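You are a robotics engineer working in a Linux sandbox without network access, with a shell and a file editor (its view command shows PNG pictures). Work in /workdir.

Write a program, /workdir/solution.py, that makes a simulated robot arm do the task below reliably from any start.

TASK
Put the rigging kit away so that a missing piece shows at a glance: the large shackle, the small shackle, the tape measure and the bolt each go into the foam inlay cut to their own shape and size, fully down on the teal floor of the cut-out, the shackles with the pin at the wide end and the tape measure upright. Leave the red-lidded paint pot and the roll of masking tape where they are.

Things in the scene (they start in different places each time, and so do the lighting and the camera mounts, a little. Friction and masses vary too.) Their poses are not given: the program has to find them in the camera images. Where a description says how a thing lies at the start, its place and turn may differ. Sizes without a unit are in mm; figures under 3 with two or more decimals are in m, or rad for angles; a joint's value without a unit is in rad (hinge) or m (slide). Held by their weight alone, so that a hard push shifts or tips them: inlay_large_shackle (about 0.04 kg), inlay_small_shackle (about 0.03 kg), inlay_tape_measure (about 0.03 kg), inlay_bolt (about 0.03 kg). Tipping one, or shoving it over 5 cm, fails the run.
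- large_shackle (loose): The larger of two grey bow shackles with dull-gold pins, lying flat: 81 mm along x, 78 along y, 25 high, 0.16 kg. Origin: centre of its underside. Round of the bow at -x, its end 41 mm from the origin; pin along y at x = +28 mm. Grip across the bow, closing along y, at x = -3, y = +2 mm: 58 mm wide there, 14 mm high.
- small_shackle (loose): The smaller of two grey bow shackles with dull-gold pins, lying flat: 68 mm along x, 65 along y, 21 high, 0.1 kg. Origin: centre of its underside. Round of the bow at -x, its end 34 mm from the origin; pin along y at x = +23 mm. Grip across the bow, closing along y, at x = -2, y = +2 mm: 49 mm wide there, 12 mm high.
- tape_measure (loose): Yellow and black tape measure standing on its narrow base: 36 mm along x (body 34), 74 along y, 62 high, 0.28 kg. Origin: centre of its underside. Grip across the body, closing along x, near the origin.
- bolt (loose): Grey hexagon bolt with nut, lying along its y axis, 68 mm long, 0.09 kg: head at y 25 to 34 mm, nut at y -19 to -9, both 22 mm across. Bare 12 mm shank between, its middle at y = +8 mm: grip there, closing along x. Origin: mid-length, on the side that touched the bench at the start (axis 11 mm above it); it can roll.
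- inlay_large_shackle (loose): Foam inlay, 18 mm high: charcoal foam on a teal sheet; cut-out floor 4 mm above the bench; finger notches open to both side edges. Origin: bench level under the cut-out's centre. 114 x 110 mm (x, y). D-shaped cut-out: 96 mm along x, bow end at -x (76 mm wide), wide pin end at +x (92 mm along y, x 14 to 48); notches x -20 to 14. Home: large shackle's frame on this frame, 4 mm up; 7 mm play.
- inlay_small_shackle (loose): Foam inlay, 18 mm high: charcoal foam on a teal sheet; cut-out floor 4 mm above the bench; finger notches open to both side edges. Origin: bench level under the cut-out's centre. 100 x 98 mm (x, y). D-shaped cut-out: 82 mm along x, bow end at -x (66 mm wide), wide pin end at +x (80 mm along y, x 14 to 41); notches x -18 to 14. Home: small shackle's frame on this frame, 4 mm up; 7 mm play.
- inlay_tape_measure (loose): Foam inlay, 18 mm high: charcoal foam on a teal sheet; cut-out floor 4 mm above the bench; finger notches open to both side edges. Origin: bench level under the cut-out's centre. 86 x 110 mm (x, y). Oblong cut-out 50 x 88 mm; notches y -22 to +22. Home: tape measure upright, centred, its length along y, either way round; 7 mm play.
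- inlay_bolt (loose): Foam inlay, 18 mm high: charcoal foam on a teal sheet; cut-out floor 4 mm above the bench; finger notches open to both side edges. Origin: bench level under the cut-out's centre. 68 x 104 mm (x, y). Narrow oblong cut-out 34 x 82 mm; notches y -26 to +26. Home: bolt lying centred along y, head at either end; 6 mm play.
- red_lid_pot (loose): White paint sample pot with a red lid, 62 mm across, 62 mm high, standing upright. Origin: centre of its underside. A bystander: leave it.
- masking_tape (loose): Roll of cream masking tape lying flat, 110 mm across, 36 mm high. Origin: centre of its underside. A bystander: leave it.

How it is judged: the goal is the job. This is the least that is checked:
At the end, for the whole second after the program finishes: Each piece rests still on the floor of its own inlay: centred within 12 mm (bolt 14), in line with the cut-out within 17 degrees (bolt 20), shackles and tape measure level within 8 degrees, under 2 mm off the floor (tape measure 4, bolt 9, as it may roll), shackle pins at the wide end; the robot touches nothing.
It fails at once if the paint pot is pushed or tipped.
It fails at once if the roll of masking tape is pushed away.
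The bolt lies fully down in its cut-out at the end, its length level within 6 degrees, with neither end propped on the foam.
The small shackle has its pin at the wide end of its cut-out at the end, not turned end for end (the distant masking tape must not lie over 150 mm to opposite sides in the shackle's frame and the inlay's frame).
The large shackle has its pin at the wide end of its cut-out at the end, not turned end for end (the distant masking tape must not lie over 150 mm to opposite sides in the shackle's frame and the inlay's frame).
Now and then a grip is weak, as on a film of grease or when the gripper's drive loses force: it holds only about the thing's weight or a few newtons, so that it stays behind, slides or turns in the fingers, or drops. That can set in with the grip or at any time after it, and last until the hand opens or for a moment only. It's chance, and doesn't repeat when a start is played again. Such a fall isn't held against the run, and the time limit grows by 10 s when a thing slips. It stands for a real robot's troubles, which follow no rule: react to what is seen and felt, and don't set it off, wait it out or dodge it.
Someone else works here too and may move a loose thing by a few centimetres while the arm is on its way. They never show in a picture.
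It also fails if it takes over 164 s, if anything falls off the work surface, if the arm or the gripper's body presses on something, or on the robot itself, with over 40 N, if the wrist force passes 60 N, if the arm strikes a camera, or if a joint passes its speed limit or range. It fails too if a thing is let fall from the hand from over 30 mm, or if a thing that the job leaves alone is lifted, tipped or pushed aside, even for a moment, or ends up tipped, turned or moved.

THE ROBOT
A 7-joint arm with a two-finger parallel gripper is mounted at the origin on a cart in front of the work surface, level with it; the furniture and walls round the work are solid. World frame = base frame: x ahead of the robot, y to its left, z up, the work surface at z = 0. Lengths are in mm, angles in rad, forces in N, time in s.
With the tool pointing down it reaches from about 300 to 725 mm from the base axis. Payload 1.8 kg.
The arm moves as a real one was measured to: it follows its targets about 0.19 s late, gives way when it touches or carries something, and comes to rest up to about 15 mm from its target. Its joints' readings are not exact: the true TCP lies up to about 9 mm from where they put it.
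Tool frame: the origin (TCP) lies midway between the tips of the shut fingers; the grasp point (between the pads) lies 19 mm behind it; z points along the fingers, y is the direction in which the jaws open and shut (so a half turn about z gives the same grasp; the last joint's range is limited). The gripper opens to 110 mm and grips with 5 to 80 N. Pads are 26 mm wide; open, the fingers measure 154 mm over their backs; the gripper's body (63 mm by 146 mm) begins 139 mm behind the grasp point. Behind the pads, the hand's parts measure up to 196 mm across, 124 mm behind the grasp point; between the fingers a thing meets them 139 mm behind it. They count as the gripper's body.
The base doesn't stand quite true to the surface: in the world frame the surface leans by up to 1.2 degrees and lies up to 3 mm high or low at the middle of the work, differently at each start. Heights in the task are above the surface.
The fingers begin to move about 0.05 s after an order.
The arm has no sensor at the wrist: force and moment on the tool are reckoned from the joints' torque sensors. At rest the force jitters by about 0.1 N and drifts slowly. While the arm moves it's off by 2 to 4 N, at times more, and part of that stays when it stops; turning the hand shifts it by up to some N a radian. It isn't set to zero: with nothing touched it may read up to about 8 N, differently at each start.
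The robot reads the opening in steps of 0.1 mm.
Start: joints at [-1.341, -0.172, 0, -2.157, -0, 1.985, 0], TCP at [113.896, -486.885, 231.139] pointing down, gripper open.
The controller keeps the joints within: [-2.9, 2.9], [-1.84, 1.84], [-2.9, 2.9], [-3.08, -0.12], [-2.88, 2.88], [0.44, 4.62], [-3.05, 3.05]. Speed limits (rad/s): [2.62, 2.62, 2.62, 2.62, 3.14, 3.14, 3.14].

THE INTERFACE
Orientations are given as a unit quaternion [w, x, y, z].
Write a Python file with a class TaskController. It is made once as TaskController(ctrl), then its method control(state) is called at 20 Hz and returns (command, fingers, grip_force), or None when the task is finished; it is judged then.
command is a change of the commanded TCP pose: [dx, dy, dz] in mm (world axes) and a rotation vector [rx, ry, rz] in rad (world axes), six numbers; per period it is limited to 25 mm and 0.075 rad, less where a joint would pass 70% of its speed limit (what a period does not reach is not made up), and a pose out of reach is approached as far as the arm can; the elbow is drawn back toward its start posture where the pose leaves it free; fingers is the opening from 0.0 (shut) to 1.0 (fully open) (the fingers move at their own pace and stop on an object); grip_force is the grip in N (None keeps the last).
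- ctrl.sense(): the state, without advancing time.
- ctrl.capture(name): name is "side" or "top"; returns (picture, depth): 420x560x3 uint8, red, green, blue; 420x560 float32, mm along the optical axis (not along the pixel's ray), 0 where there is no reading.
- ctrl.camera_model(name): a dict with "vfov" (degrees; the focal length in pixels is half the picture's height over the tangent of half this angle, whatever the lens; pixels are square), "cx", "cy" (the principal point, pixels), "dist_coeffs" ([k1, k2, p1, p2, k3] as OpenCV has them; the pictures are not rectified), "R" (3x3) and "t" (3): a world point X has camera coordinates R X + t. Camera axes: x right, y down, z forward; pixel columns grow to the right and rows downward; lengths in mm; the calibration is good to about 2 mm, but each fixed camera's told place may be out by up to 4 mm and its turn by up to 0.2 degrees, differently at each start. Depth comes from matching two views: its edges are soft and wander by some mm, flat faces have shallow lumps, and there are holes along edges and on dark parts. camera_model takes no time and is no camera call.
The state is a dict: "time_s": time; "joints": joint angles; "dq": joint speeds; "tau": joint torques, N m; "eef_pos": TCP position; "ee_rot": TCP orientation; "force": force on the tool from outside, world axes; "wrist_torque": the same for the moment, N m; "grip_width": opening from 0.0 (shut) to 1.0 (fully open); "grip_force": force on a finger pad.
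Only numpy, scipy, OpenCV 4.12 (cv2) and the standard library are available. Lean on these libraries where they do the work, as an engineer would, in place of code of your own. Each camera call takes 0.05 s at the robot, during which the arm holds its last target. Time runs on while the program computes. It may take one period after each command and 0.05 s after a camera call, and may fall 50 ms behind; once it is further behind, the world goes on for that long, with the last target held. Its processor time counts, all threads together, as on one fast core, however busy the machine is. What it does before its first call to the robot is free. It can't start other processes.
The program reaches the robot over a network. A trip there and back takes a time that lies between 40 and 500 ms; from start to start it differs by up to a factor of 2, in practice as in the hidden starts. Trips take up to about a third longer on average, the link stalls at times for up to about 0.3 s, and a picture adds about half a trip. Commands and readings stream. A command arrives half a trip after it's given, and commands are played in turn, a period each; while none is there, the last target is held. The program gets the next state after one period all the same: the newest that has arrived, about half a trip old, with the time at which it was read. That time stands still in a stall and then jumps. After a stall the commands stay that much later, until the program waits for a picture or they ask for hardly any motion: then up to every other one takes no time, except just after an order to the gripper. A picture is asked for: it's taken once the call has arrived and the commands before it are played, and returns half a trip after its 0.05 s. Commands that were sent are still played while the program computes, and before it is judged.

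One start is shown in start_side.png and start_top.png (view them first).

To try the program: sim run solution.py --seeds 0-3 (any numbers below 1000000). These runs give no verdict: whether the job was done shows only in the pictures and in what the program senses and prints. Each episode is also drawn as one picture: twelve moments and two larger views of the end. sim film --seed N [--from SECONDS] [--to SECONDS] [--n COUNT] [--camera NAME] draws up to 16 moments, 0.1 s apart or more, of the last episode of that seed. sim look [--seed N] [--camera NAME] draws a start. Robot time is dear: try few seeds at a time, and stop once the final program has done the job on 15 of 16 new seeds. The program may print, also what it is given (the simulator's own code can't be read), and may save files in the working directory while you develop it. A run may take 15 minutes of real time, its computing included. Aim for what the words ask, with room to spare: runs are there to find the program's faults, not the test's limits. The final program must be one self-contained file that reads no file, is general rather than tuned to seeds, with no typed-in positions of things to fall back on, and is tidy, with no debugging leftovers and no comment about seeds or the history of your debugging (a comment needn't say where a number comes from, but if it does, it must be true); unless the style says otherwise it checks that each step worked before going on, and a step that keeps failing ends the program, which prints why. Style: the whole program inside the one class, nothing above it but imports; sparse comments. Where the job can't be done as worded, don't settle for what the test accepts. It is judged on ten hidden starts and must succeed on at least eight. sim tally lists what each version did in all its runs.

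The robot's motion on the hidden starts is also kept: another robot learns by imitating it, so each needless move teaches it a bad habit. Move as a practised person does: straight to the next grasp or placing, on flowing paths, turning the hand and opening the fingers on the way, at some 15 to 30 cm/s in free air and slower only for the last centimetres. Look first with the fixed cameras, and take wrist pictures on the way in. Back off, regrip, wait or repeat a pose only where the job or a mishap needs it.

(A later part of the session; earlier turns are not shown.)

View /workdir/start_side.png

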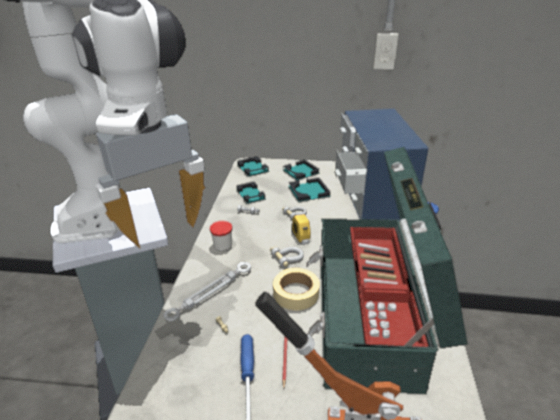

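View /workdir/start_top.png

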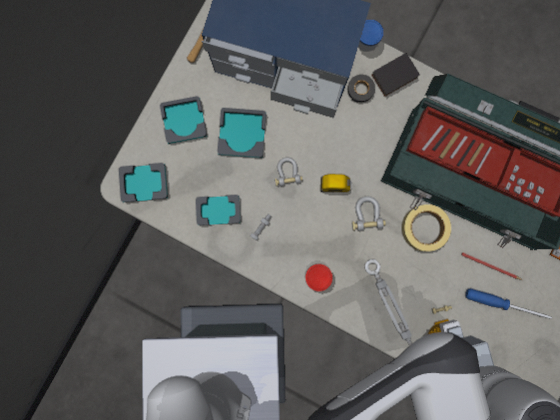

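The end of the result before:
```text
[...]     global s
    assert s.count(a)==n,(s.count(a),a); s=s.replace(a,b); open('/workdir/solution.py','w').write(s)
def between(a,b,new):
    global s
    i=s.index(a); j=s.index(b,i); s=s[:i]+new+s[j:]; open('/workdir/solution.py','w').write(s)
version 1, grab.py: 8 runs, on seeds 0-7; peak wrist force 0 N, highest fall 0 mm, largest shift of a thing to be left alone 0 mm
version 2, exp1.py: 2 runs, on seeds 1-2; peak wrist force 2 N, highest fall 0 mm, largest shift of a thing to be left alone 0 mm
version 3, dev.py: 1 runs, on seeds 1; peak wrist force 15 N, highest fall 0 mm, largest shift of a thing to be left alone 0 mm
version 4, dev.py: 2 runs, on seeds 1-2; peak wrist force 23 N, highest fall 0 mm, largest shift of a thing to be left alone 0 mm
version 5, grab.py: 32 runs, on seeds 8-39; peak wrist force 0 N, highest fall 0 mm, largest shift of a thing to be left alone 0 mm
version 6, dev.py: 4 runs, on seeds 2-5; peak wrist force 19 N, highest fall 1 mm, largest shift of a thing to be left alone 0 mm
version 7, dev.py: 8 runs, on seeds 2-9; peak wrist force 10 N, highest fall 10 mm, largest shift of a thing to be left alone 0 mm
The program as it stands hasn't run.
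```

```bash
cd /workdir && sed -n 276,318p solution.py; echo ......; sed -n 760,852p solution.py; cat off2.py; cat cal.py
```

View /workdir/start_side.png

View /workdir/start_top.png

```text
    def grasp_pose(self, piece, near_yaw, lean=0.0):
        """A lean turns the hand about the piece's y axis."""
        contact = self.apply(piece.T, piece.grip)
        yaw = near_yaw + self.wrap(self.yaw_of(piece.T) + piece.jaw - near_yaw, np.pi)
        angles = np.r_[self.limit_yaw(contact[:2], yaw), (0, lean) if piece.jaw else (lean, 0)]
        goal = self.through(contact, angles, self.hand_matrix(np.r_[0, 0, 0, angles]))
        return self.raised(goal, piece.T[2, 3] + piece.tip + 10 * abs(lean))

    def grasp_for(self, piece, near_yaw):
        options = [(self.grasp_pose(piece, near_yaw, lean), piece.span + 2 * play, 40 * abs(lean) + 0.5 * (11 - play))
                   for lean in self.LEANS for play in (11, 7)]
        return self.roomiest(piece, options)

    def roomiest(self, piece, options):
        best = None
        for goal, opening, cost in sorted(options, key=lambda o: o[2]):
            if best and best[0] <= cost:
                break
            cost += self.crowding(piece, goal, opening)
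            if best is None or cost < best[0]:
                best = cost, goal, opening
        return best[1:]

    def release_for(self, piece):
        inlay, choices, options = piece.inlay, [], []
        for turn, turns in product(np.arange(0, 2 * np.pi - 0.1, piece.period), (-1, 0, 1)):
            hand = inlay.T @ self.lying((0, 0), turn) @ np.linalg.inv(piece.in_hand)
            yaw = np.arctan2(hand[0, 1], -hand[1, 1]) + 2 * np.pi * turns
            choices.append((60 * abs(self.limit_yaw(inlay.T[:2, 3], yaw) - yaw) + abs(yaw - self.at[3]), yaw))
        yaw = self.limit_yaw(inlay.T[:2, 3], min(choices)[1])
        for lean in self.LEANS:
            angles = np.r_[yaw, piece.grasp_lean + ((0, lean) if piece.jaw else (lean, 0))]
            hand = self.hand_matrix(np.r_[0, 0, 0, angles])
            points = self.apply(hand @ piece.in_hand, piece.points)
            middle = self.apply(hand @ piece.in_hand, np.r_[0, 0, piece.grip[2]])
            sunk = points[:, 2].min() - piece.points[:, 2].min()
            tip = np.r_[inlay.T[:2, 3] - middle[:2], self.FLOOR + max(-sunk, 10 * np.abs(angles[1:]).max())]
            options.append((self.through(tip, angles, hand), piece.width + 14, 60 * abs(lean)))
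        return self.roomiest(piece, options)[0]

    def vantage(self, things, room):
        """The nearest hand pose at which the arm hides none of the things from the top camera."""
        eye, obstacles, options = self.cameras["top"].eye, self.obstacles(), []
......
            thing.T, thing.seen = fit.T, clear_from_above

    def check_in_hand(self, piece, view):
        """Measures how far the piece has slid down in the fingers and swung about them."""
        hand = self.hand_pose()
        piece.T = hand @ piece.in_hand
        axis, pivot = hand[:3, 1], self.apply(piece.T, piece.grip)
        fits = []
        for swing in (0.0, 0.5, -0.5, 1.1, -1.1):
            start = self.displaced(piece.T, np.r_[0, 0, 0, swing * axis])
            start[:3, 3] += pivot - self.apply(start, piece.grip)
            freedoms = np.array([np.r_[hand[:3, 2], 0, 0, 0], np.r_[np.cross(axis, start[:3, 3] - pivot), axis]])
            fits.append(self.fit(piece, [view], start, freedoms))
            if fits[0].score > 0.6:
                break
        best = max(fits, key=lambda f: f.score)
        slide = (self.apply(best.T, piece.grip) - pivot) @ hand[:3, 2]
        swing = self.difference(best.T, piece.T)[3:] @ axis
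        print("in hand", piece.name, round(slide, 1), round(swing, 2), round(best.score, 2), round(best.visible, 2))

    def inlay_under(self, piece):
        for inlay in (p.inlay for p in self.pieces):
            if inlay.T is not None:
                local = self.apply(np.linalg.inv(inlay.T), piece.T[:3, 3])[:2]
                if (np.abs(local) < inlay.points[:, :2].max(axis=0)).all():
                    return inlay
        return None

    def settled(self, thing, T):
        T = T.copy()
        if thing in self.pieces:
            T[2, 3] += (self.FLOOR if self.inlay_under(Record(T=T)) else 0.0) - T[2, 3]
        elif thing.period < 4 and T[0, 0] < 0:
            T = T @ self.lying((0, 0), np.pi)
        return T

    def scene(self, camera, without):
        """The other known things, split into those drawn before and after one of them."""
        def order(thing):
            return thing.name.endswith("inlay"), np.linalg.norm((thing.T[:3, 3] + thing.T[:3, :3] @ thing.middle - camera.eye)[:2])

        others = [t for t in self.things if t.name != without.name and t.T is not None and not t.lost]
        if self.held:
            self.held.T = self.hand_pose() @ self.held.in_hand
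        others = sorted(others + self.make_fingers(self.hand_pose(), 1), key=order, reverse=True)
        split = sum(order(t) > order(without) for t in others)
        return others[:split], others[split:]

    def unhidden(self, view, window, thing):
        points = self.apply(thing.T, thing.points)
        nearest = ((points - view.camera.eye) @ view.camera.R[2]).min()
        limit = points[:, 2].max() + 15 if view.camera.name == "side" else max(points[:, 2].max(), self.RIM) + 35
        in_front = (view.height[window] > limit) & (view.depth[window] < nearest - 10)
        return cv2.dilate(np.uint8(in_front), np.ones((5, 5), np.uint8)) == 0

    def search(self, thing, view, poses, window, shrink=1, count=1):
        """Slides the thing's picture in each pose over the window; returns the poses at the best matches."""
        camera, trial = view.camera, Record(**vars(thing))
        trial.T = poses[0]
        kinds = {"metal": 1, "foam": 1, "gold": 2, "yellow": 3, "teal": 4, "red": 5}
        own = sorted({kinds[material] for material in thing.materials})
        seen = self.classify(view.colour[window])
        known = [t for t in self.things if t is not thing and t.T is not None and not t.lost]
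        novel = seen != self.classify(self.render(camera, window, known))
        off_bench = cv2.dilate(np.uint8(np.abs(view.height[window] - 40) > 80), np.ones((11, 11), np.uint8)) > 0
        visible = self.unhidden(view, window, trial) & ~(off_bench & (camera.name == "top"))

        def reduced(layers):
            return [cv2.resize(np.float32(layer), None, fx=1 / shrink, fy=1 / shrink, interpolation=cv2.INTER_AREA) for layer in layers]

        image, matches = reduced([(seen == k) & novel & visible for k in own] + [visible]), []
        for trial.T in poses:
            frame = self.window(camera, self.apply(trial.T, thing.points), 4)
            drawn = self.classify(self.render(camera, frame, [trial]))
            body = np.isin(drawn, own)
            halo = cv2.dilate(np.uint8(body), np.ones((7, 7), np.uint8))
            kernel = reduced([(drawn == k) - 0.3 * halo for k in own] + [-0.3 * body])
            response = sum(cv2.matchTemplate(a, b, cv2.TM_CCORR) for a, b in zip(image, kernel)) / body.sum()
            for _ in range(count):
                _, value, _, (u, v) = cv2.minMaxLoc(response)
                cv2.circle(response, (u, v), 10 // shrink, -1.0, -1)
                matches.append((value, trial.T, (window[1].start + u * shrink - frame[1].start, window[0].start + v * shrink - frame[0].start)))
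        found = []
        for _, T, shift in sorted(matches, key=lambda m: -m[0]):
            middle = self.apply(T, thing.middle)
            u, v = np.clip(np.int32(np.round(self.project(camera, middle[None])[0] + shift)), 0, (559, 419))
            ray = camera.rays[v, u] @ camera.R
            T = self.displaced(T, np.r_[camera.eye + ray * (middle[2] - camera.eye[2]) / ray[2] - middle, 0, 0, 0])
            if all(np.linalg.norm(T[:3, 3] - f[:3, 3]) > 12 or np.trace(T.T[:3, :3] @ f[:3, :3]) < 2 for f in found):
                found.append(T)
            if len(found) == count:
                break
        return found
from util import *
import time, solution, sys
cv2.setNumThreads(1)
class C:
    def __init__(s,d): s.d=d
    def camera_model(s,n): return s.d[n+'_m']
    def capture(s,n): return s.d[n][0]
    def sense(s): return s.d['state']
class T(solution.TaskController):
    def find(s,th,v):
        r=super().find(th,v); f=s.fit(th,[v],th.T) if r else None; s.sc.append('%.2f'%f.score if r else 'XX'); return r
def rel(c,p):
    g=c.grasp_for(p,c.yaw_choices(p)[0][0])[0]; p.in_hand=np.linalg.inv(c.hand_matrix(g))@p.T; p.grasp_lean=g[4:]; c.held=p; r=c.release_for(p); k=round(c.crowding(p,r,p.width+14)); c.held=None; return k,round(r[4:].sum().item(),2)
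ims=[]; P=[]
for fn in sorted(glob.glob('data/[gh]_*')):
    d=pickle.load(open(fn,'rb')); c=T(C(d)); c.sc=[]; c.state=d['state']; c.start_arm(); c.survey()
    v=c.capture('side'); vis=[c.fit(p,[v],p.T) for p in c.pieces]
    print(fn[-10:-4],' '.join(c.sc),'|',' '.join('%.2f/%.1f'%(f.score,f.visible) for f in vis),'| crowd',[(round(c.crowding(p,*c.grasp_for(p,0))),c.grasp_for(p,0)[0][4:].sum().item()) for p in c.pieces],'rel',[rel(c,p) for p in c.pieces])
    im=d['top'][0][0][...,::-1].copy(); P.append([(t.name,t.T) for t in c.things])
    for th in c.things:
        uv=c.project(c.cameras['top'],c.apply(th.T,th.points)); cv2.polylines(im,[cv2.convexHull(np.int32(uv*16))],True,(0,0,255),1,cv2.LINE_AA,4)
    for u in c.project(c.cameras['top'],c.furniture): cv2.circle(im,tuple(map(int,u)),0,(0,255,0))
    ims.append(im[70:330,100:440])
cv2.imwrite('b.png',np.vstack([np.hstack(ims[k:k+5]) for k in range(0,40,5)]))
for k,n in enumerate(P[0]):
    X=np.array([[*p[k][1][:2,3],c.wrap(c.yaw_of(p[k][1]),np.pi)] for p in P]); print(n[0],X.min(0),X.max(0))
from util import *
import sys
tool=np.eye(4); tool[2,3]=348.3
runs=[pickle.load(open('data/r_%s.pkl'%k,'rb'))['obs'] for k in sys.argv[1:]]
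spread=np.r_[[0.005]*7,[3.0]*3,[0.002]*3,[4.0]*3,[0.003]*3,2.0]
def solve(gs,show=0):
    n=20*len(runs)+len(gs); A=[np.diag(1/np.r_[np.tile(spread,len(runs)),gs])]; b=[np.zeros(n)]; tags=[]
    for i,R in enumerate(runs):
        for o in R:
            if o['held'] and o['kind']=='finger': continue
            r=o['rows']; M=np.zeros((len(r),n)); M[:,20*i:20*i+20]=r; G=M[:,20*len(runs):]; q=o['joints']
            G[:,:7]=r[:,:7]
            if o['kind']=='cap': G[:,7:10]=r[:,7:10]@fk(np.r_[q[:6],0],tool)[0][:3,:3]; G[2,10]=1
            if o['kind']=='finger': G[:,11]=r[:,7:10]@fk(q,tool)[0][:3,2]
            if o['kind']=='touch': G[0,12]=1
            if o['kind']=='mark': G[1,13]=1
            A.append(M/np.array(o['noise'])[:,None]); b.append(o['y']/o['noise']); tags.append((i,o['kind'],fk(q,tool)[0][:3,3].round(0),o['noise']))
    AA,bb=np.vstack(A),np.concatenate(b); w=np.ones(len(bb))
    for _ in range(8): x=np.linalg.lstsq(AA*w[:,None],bb*w)[0]; r=bb-AA@x; w=(1+(r/2)**2)**-.5; w[:n]=1
    print('cost',((w*r)**2).sum().round(1),'q',x[-14:-7]*1e3,'cap',x[-7:-3],'fing,touch,mark',x[-3:]); print(' sd',np.sqrt(np.diag(np.linalg.inv(AA.T@AA)))[-14:]*np.r_[[1e3]*7,[1]*7])
    if show:
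        print(x[:-14].reshape(-1,20)*np.r_[[1e3]*7,[1]*3,[1e3]*3,[1]*3,[1e3]*3,1])
        for a,y,t in zip(A[1:],b[1:],tags):
            if t[1]!='mark' and show>1: print(t[:3],((y-a@x)*t[3]).round(1))
        for k in('cap','finger','touch','mark'): print(k,np.std([(y-a@x)*t[3] for a,y,t in zip(A[1:],b[1:],tags) if t[1]==k],0))
e=1e-6
solve(np.r_[[e]*7,e,e,e,e,e,e,e]); solve(np.r_[[.03]*7,e,e,e,e,e,e,e]); solve(np.r_[[e]*7,10,10,10,10,5,5,1]); solve(np.r_[[.02]*7,10,10,10,10,5,5,1],2)
```

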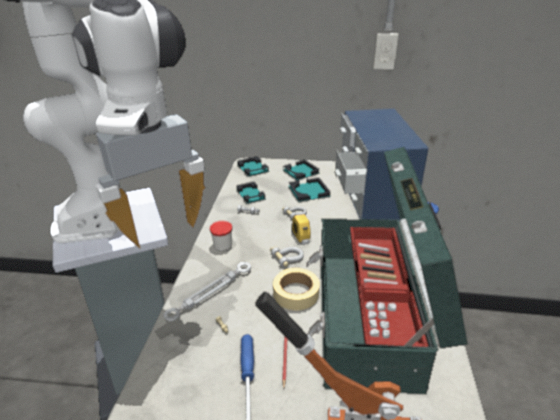

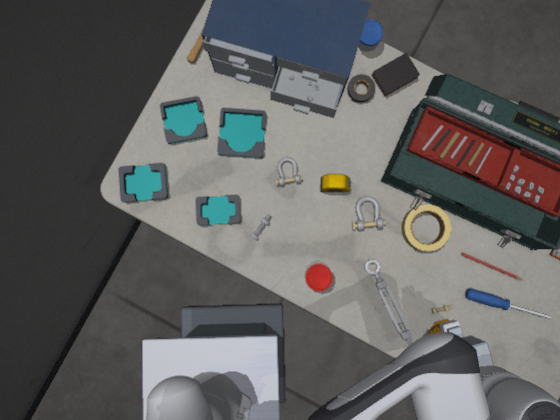

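```bash
cd /workdir && cp solution.py sol_v7.py && cat > rp.py <<'E'
import pickle,sys,numpy as np,cv2,copy,importlib
from types import SimpleNamespace as Record
from collections import deque
np.set_printoptions(suppress=True,linewidth=200,precision=2)
mod=importlib.import_module(sys.argv[1])
class C:
    def __init__(s,d): s.q=deque(d['ev']); s.m=d['models']
    def camera_model(s,n): return s.m[n]
    def capture(s,n): e=s.q.popleft(); assert e[:2]==('cap',n),e[:2]; return e[2]
    def sense(s): e=s.q.popleft(); assert e[0]=='sense'; return e[1]
out=[]
class T(mod.TaskController):
    def check_in_hand(s,p,v):
        st=copy.deepcopy({k:x for k,x in vars(s).items() if k not in('program','ctrl')}|{'_v':v}); out.append(st)
        r=super().check_in_hand(p,v); return r
for k in sys.argv[2:]:
    d=pickle.load(open('data/r_%s.pkl'%k,'rb')); c=C(d); t=T(c); print(k)
    while c.q: t.control(c.q.popleft()[1])
pickle.dump(out,open('data/inhand_%s.pkl'%sys.argv[1],'wb'))
E
export OMP_NUM_THREADS=1; python rp.py sol_v7 888399 350844 219887 556183 788804 002885 646587 965673
```

```text
888399
in hand tape measure -1.7 -0.03 0.93 0.79
in hand bolt -1.1 -0.21 0.8 0.61
26.6 s, large shackle: slipped out of the fingers
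28.3 s, large shackle: not seated
in hand large shackle 1.0 -0.06 0.7 0.53
in hand small shackle 0.4 -0.05 0.73 0.54
All four pieces are seated in their inlays.
350844
in hand bolt 6.9 -0.04 0.61 0.54
in hand small shackle 4.6 0.03 0.69 0.52
in hand tape measure 1.2 -0.03 0.9 0.73
34.6 s, large shackle: slipped out of the fingers
35.9 s, large shackle: not seated
in hand large shackle 4.7 0.12 0.7 0.56
All four pieces are seated in their inlays.
219887
in hand tape measure -0.2 -0.07 0.84 0.74
11.2 s, tape measure: stopped 5 mm above the floor
in hand tape measure 3.9 -0.04 0.83 0.74
14.1 s, tape measure: stopped 4 mm above the floor
in hand tape measure 4.2 -0.07 0.82 0.74
17.0 s, tape measure: stopped 5 mm above the floor
in hand large shackle 6.9 -0.02 0.77 0.61
in hand bolt -1.6 0.21 0.73 0.59
in hand small shackle -1.1 -0.09 0.68 0.54
All four pieces are seated in their inlays.
556183
in hand bolt 1.8 -0.1 0.71 0.56
in hand tape measure 1.9 -0.33 0.9 0.83
in hand large shackle 3.4 0.03 0.75 0.58
in hand small shackle 2.1 0.02 0.65 0.52
All four pieces are seated in their inlays.
788804
in hand tape measure 0.5 -0.15 0.87 0.76
in hand bolt 1.3 -0.04 0.67 0.53
in hand large shackle 3.2 0.01 0.77 0.53
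in hand small shackle 2.1 0.07 0.57 0.56
All four pieces are seated in their inlays.
002885
in hand small shackle 2.8 0.06 0.64 0.54
in hand bolt -1.1 0.04 0.64 0.57
in hand large shackle 0.1 -0.03 0.81 0.58
in hand tape measure 2.0 0.03 0.88 0.81
All four pieces are seated in their inlays.
646587
in hand large shackle 4.4 0.07 0.73 0.55
18.4 s, small shackle: slipped out of the fingers
20.2 s, small shackle: not seated
in hand small shackle 0.2 -0.26 0.65 0.58
in hand tape measure 1.9 0.03 0.82 0.75
in hand bolt -7.3 -0.62 0.79 0.55
All four pieces are seated in their inlays.
965673
in hand tape measure -1.6 -0.37 0.88 0.84
in hand large shackle -2.1 -0.08 0.78 0.54
in hand bolt -0.0 -0.05 0.72 0.56
in hand small shackle -0.3 -0.01 0.77 0.51
All four pieces are seated in their inlays.
```

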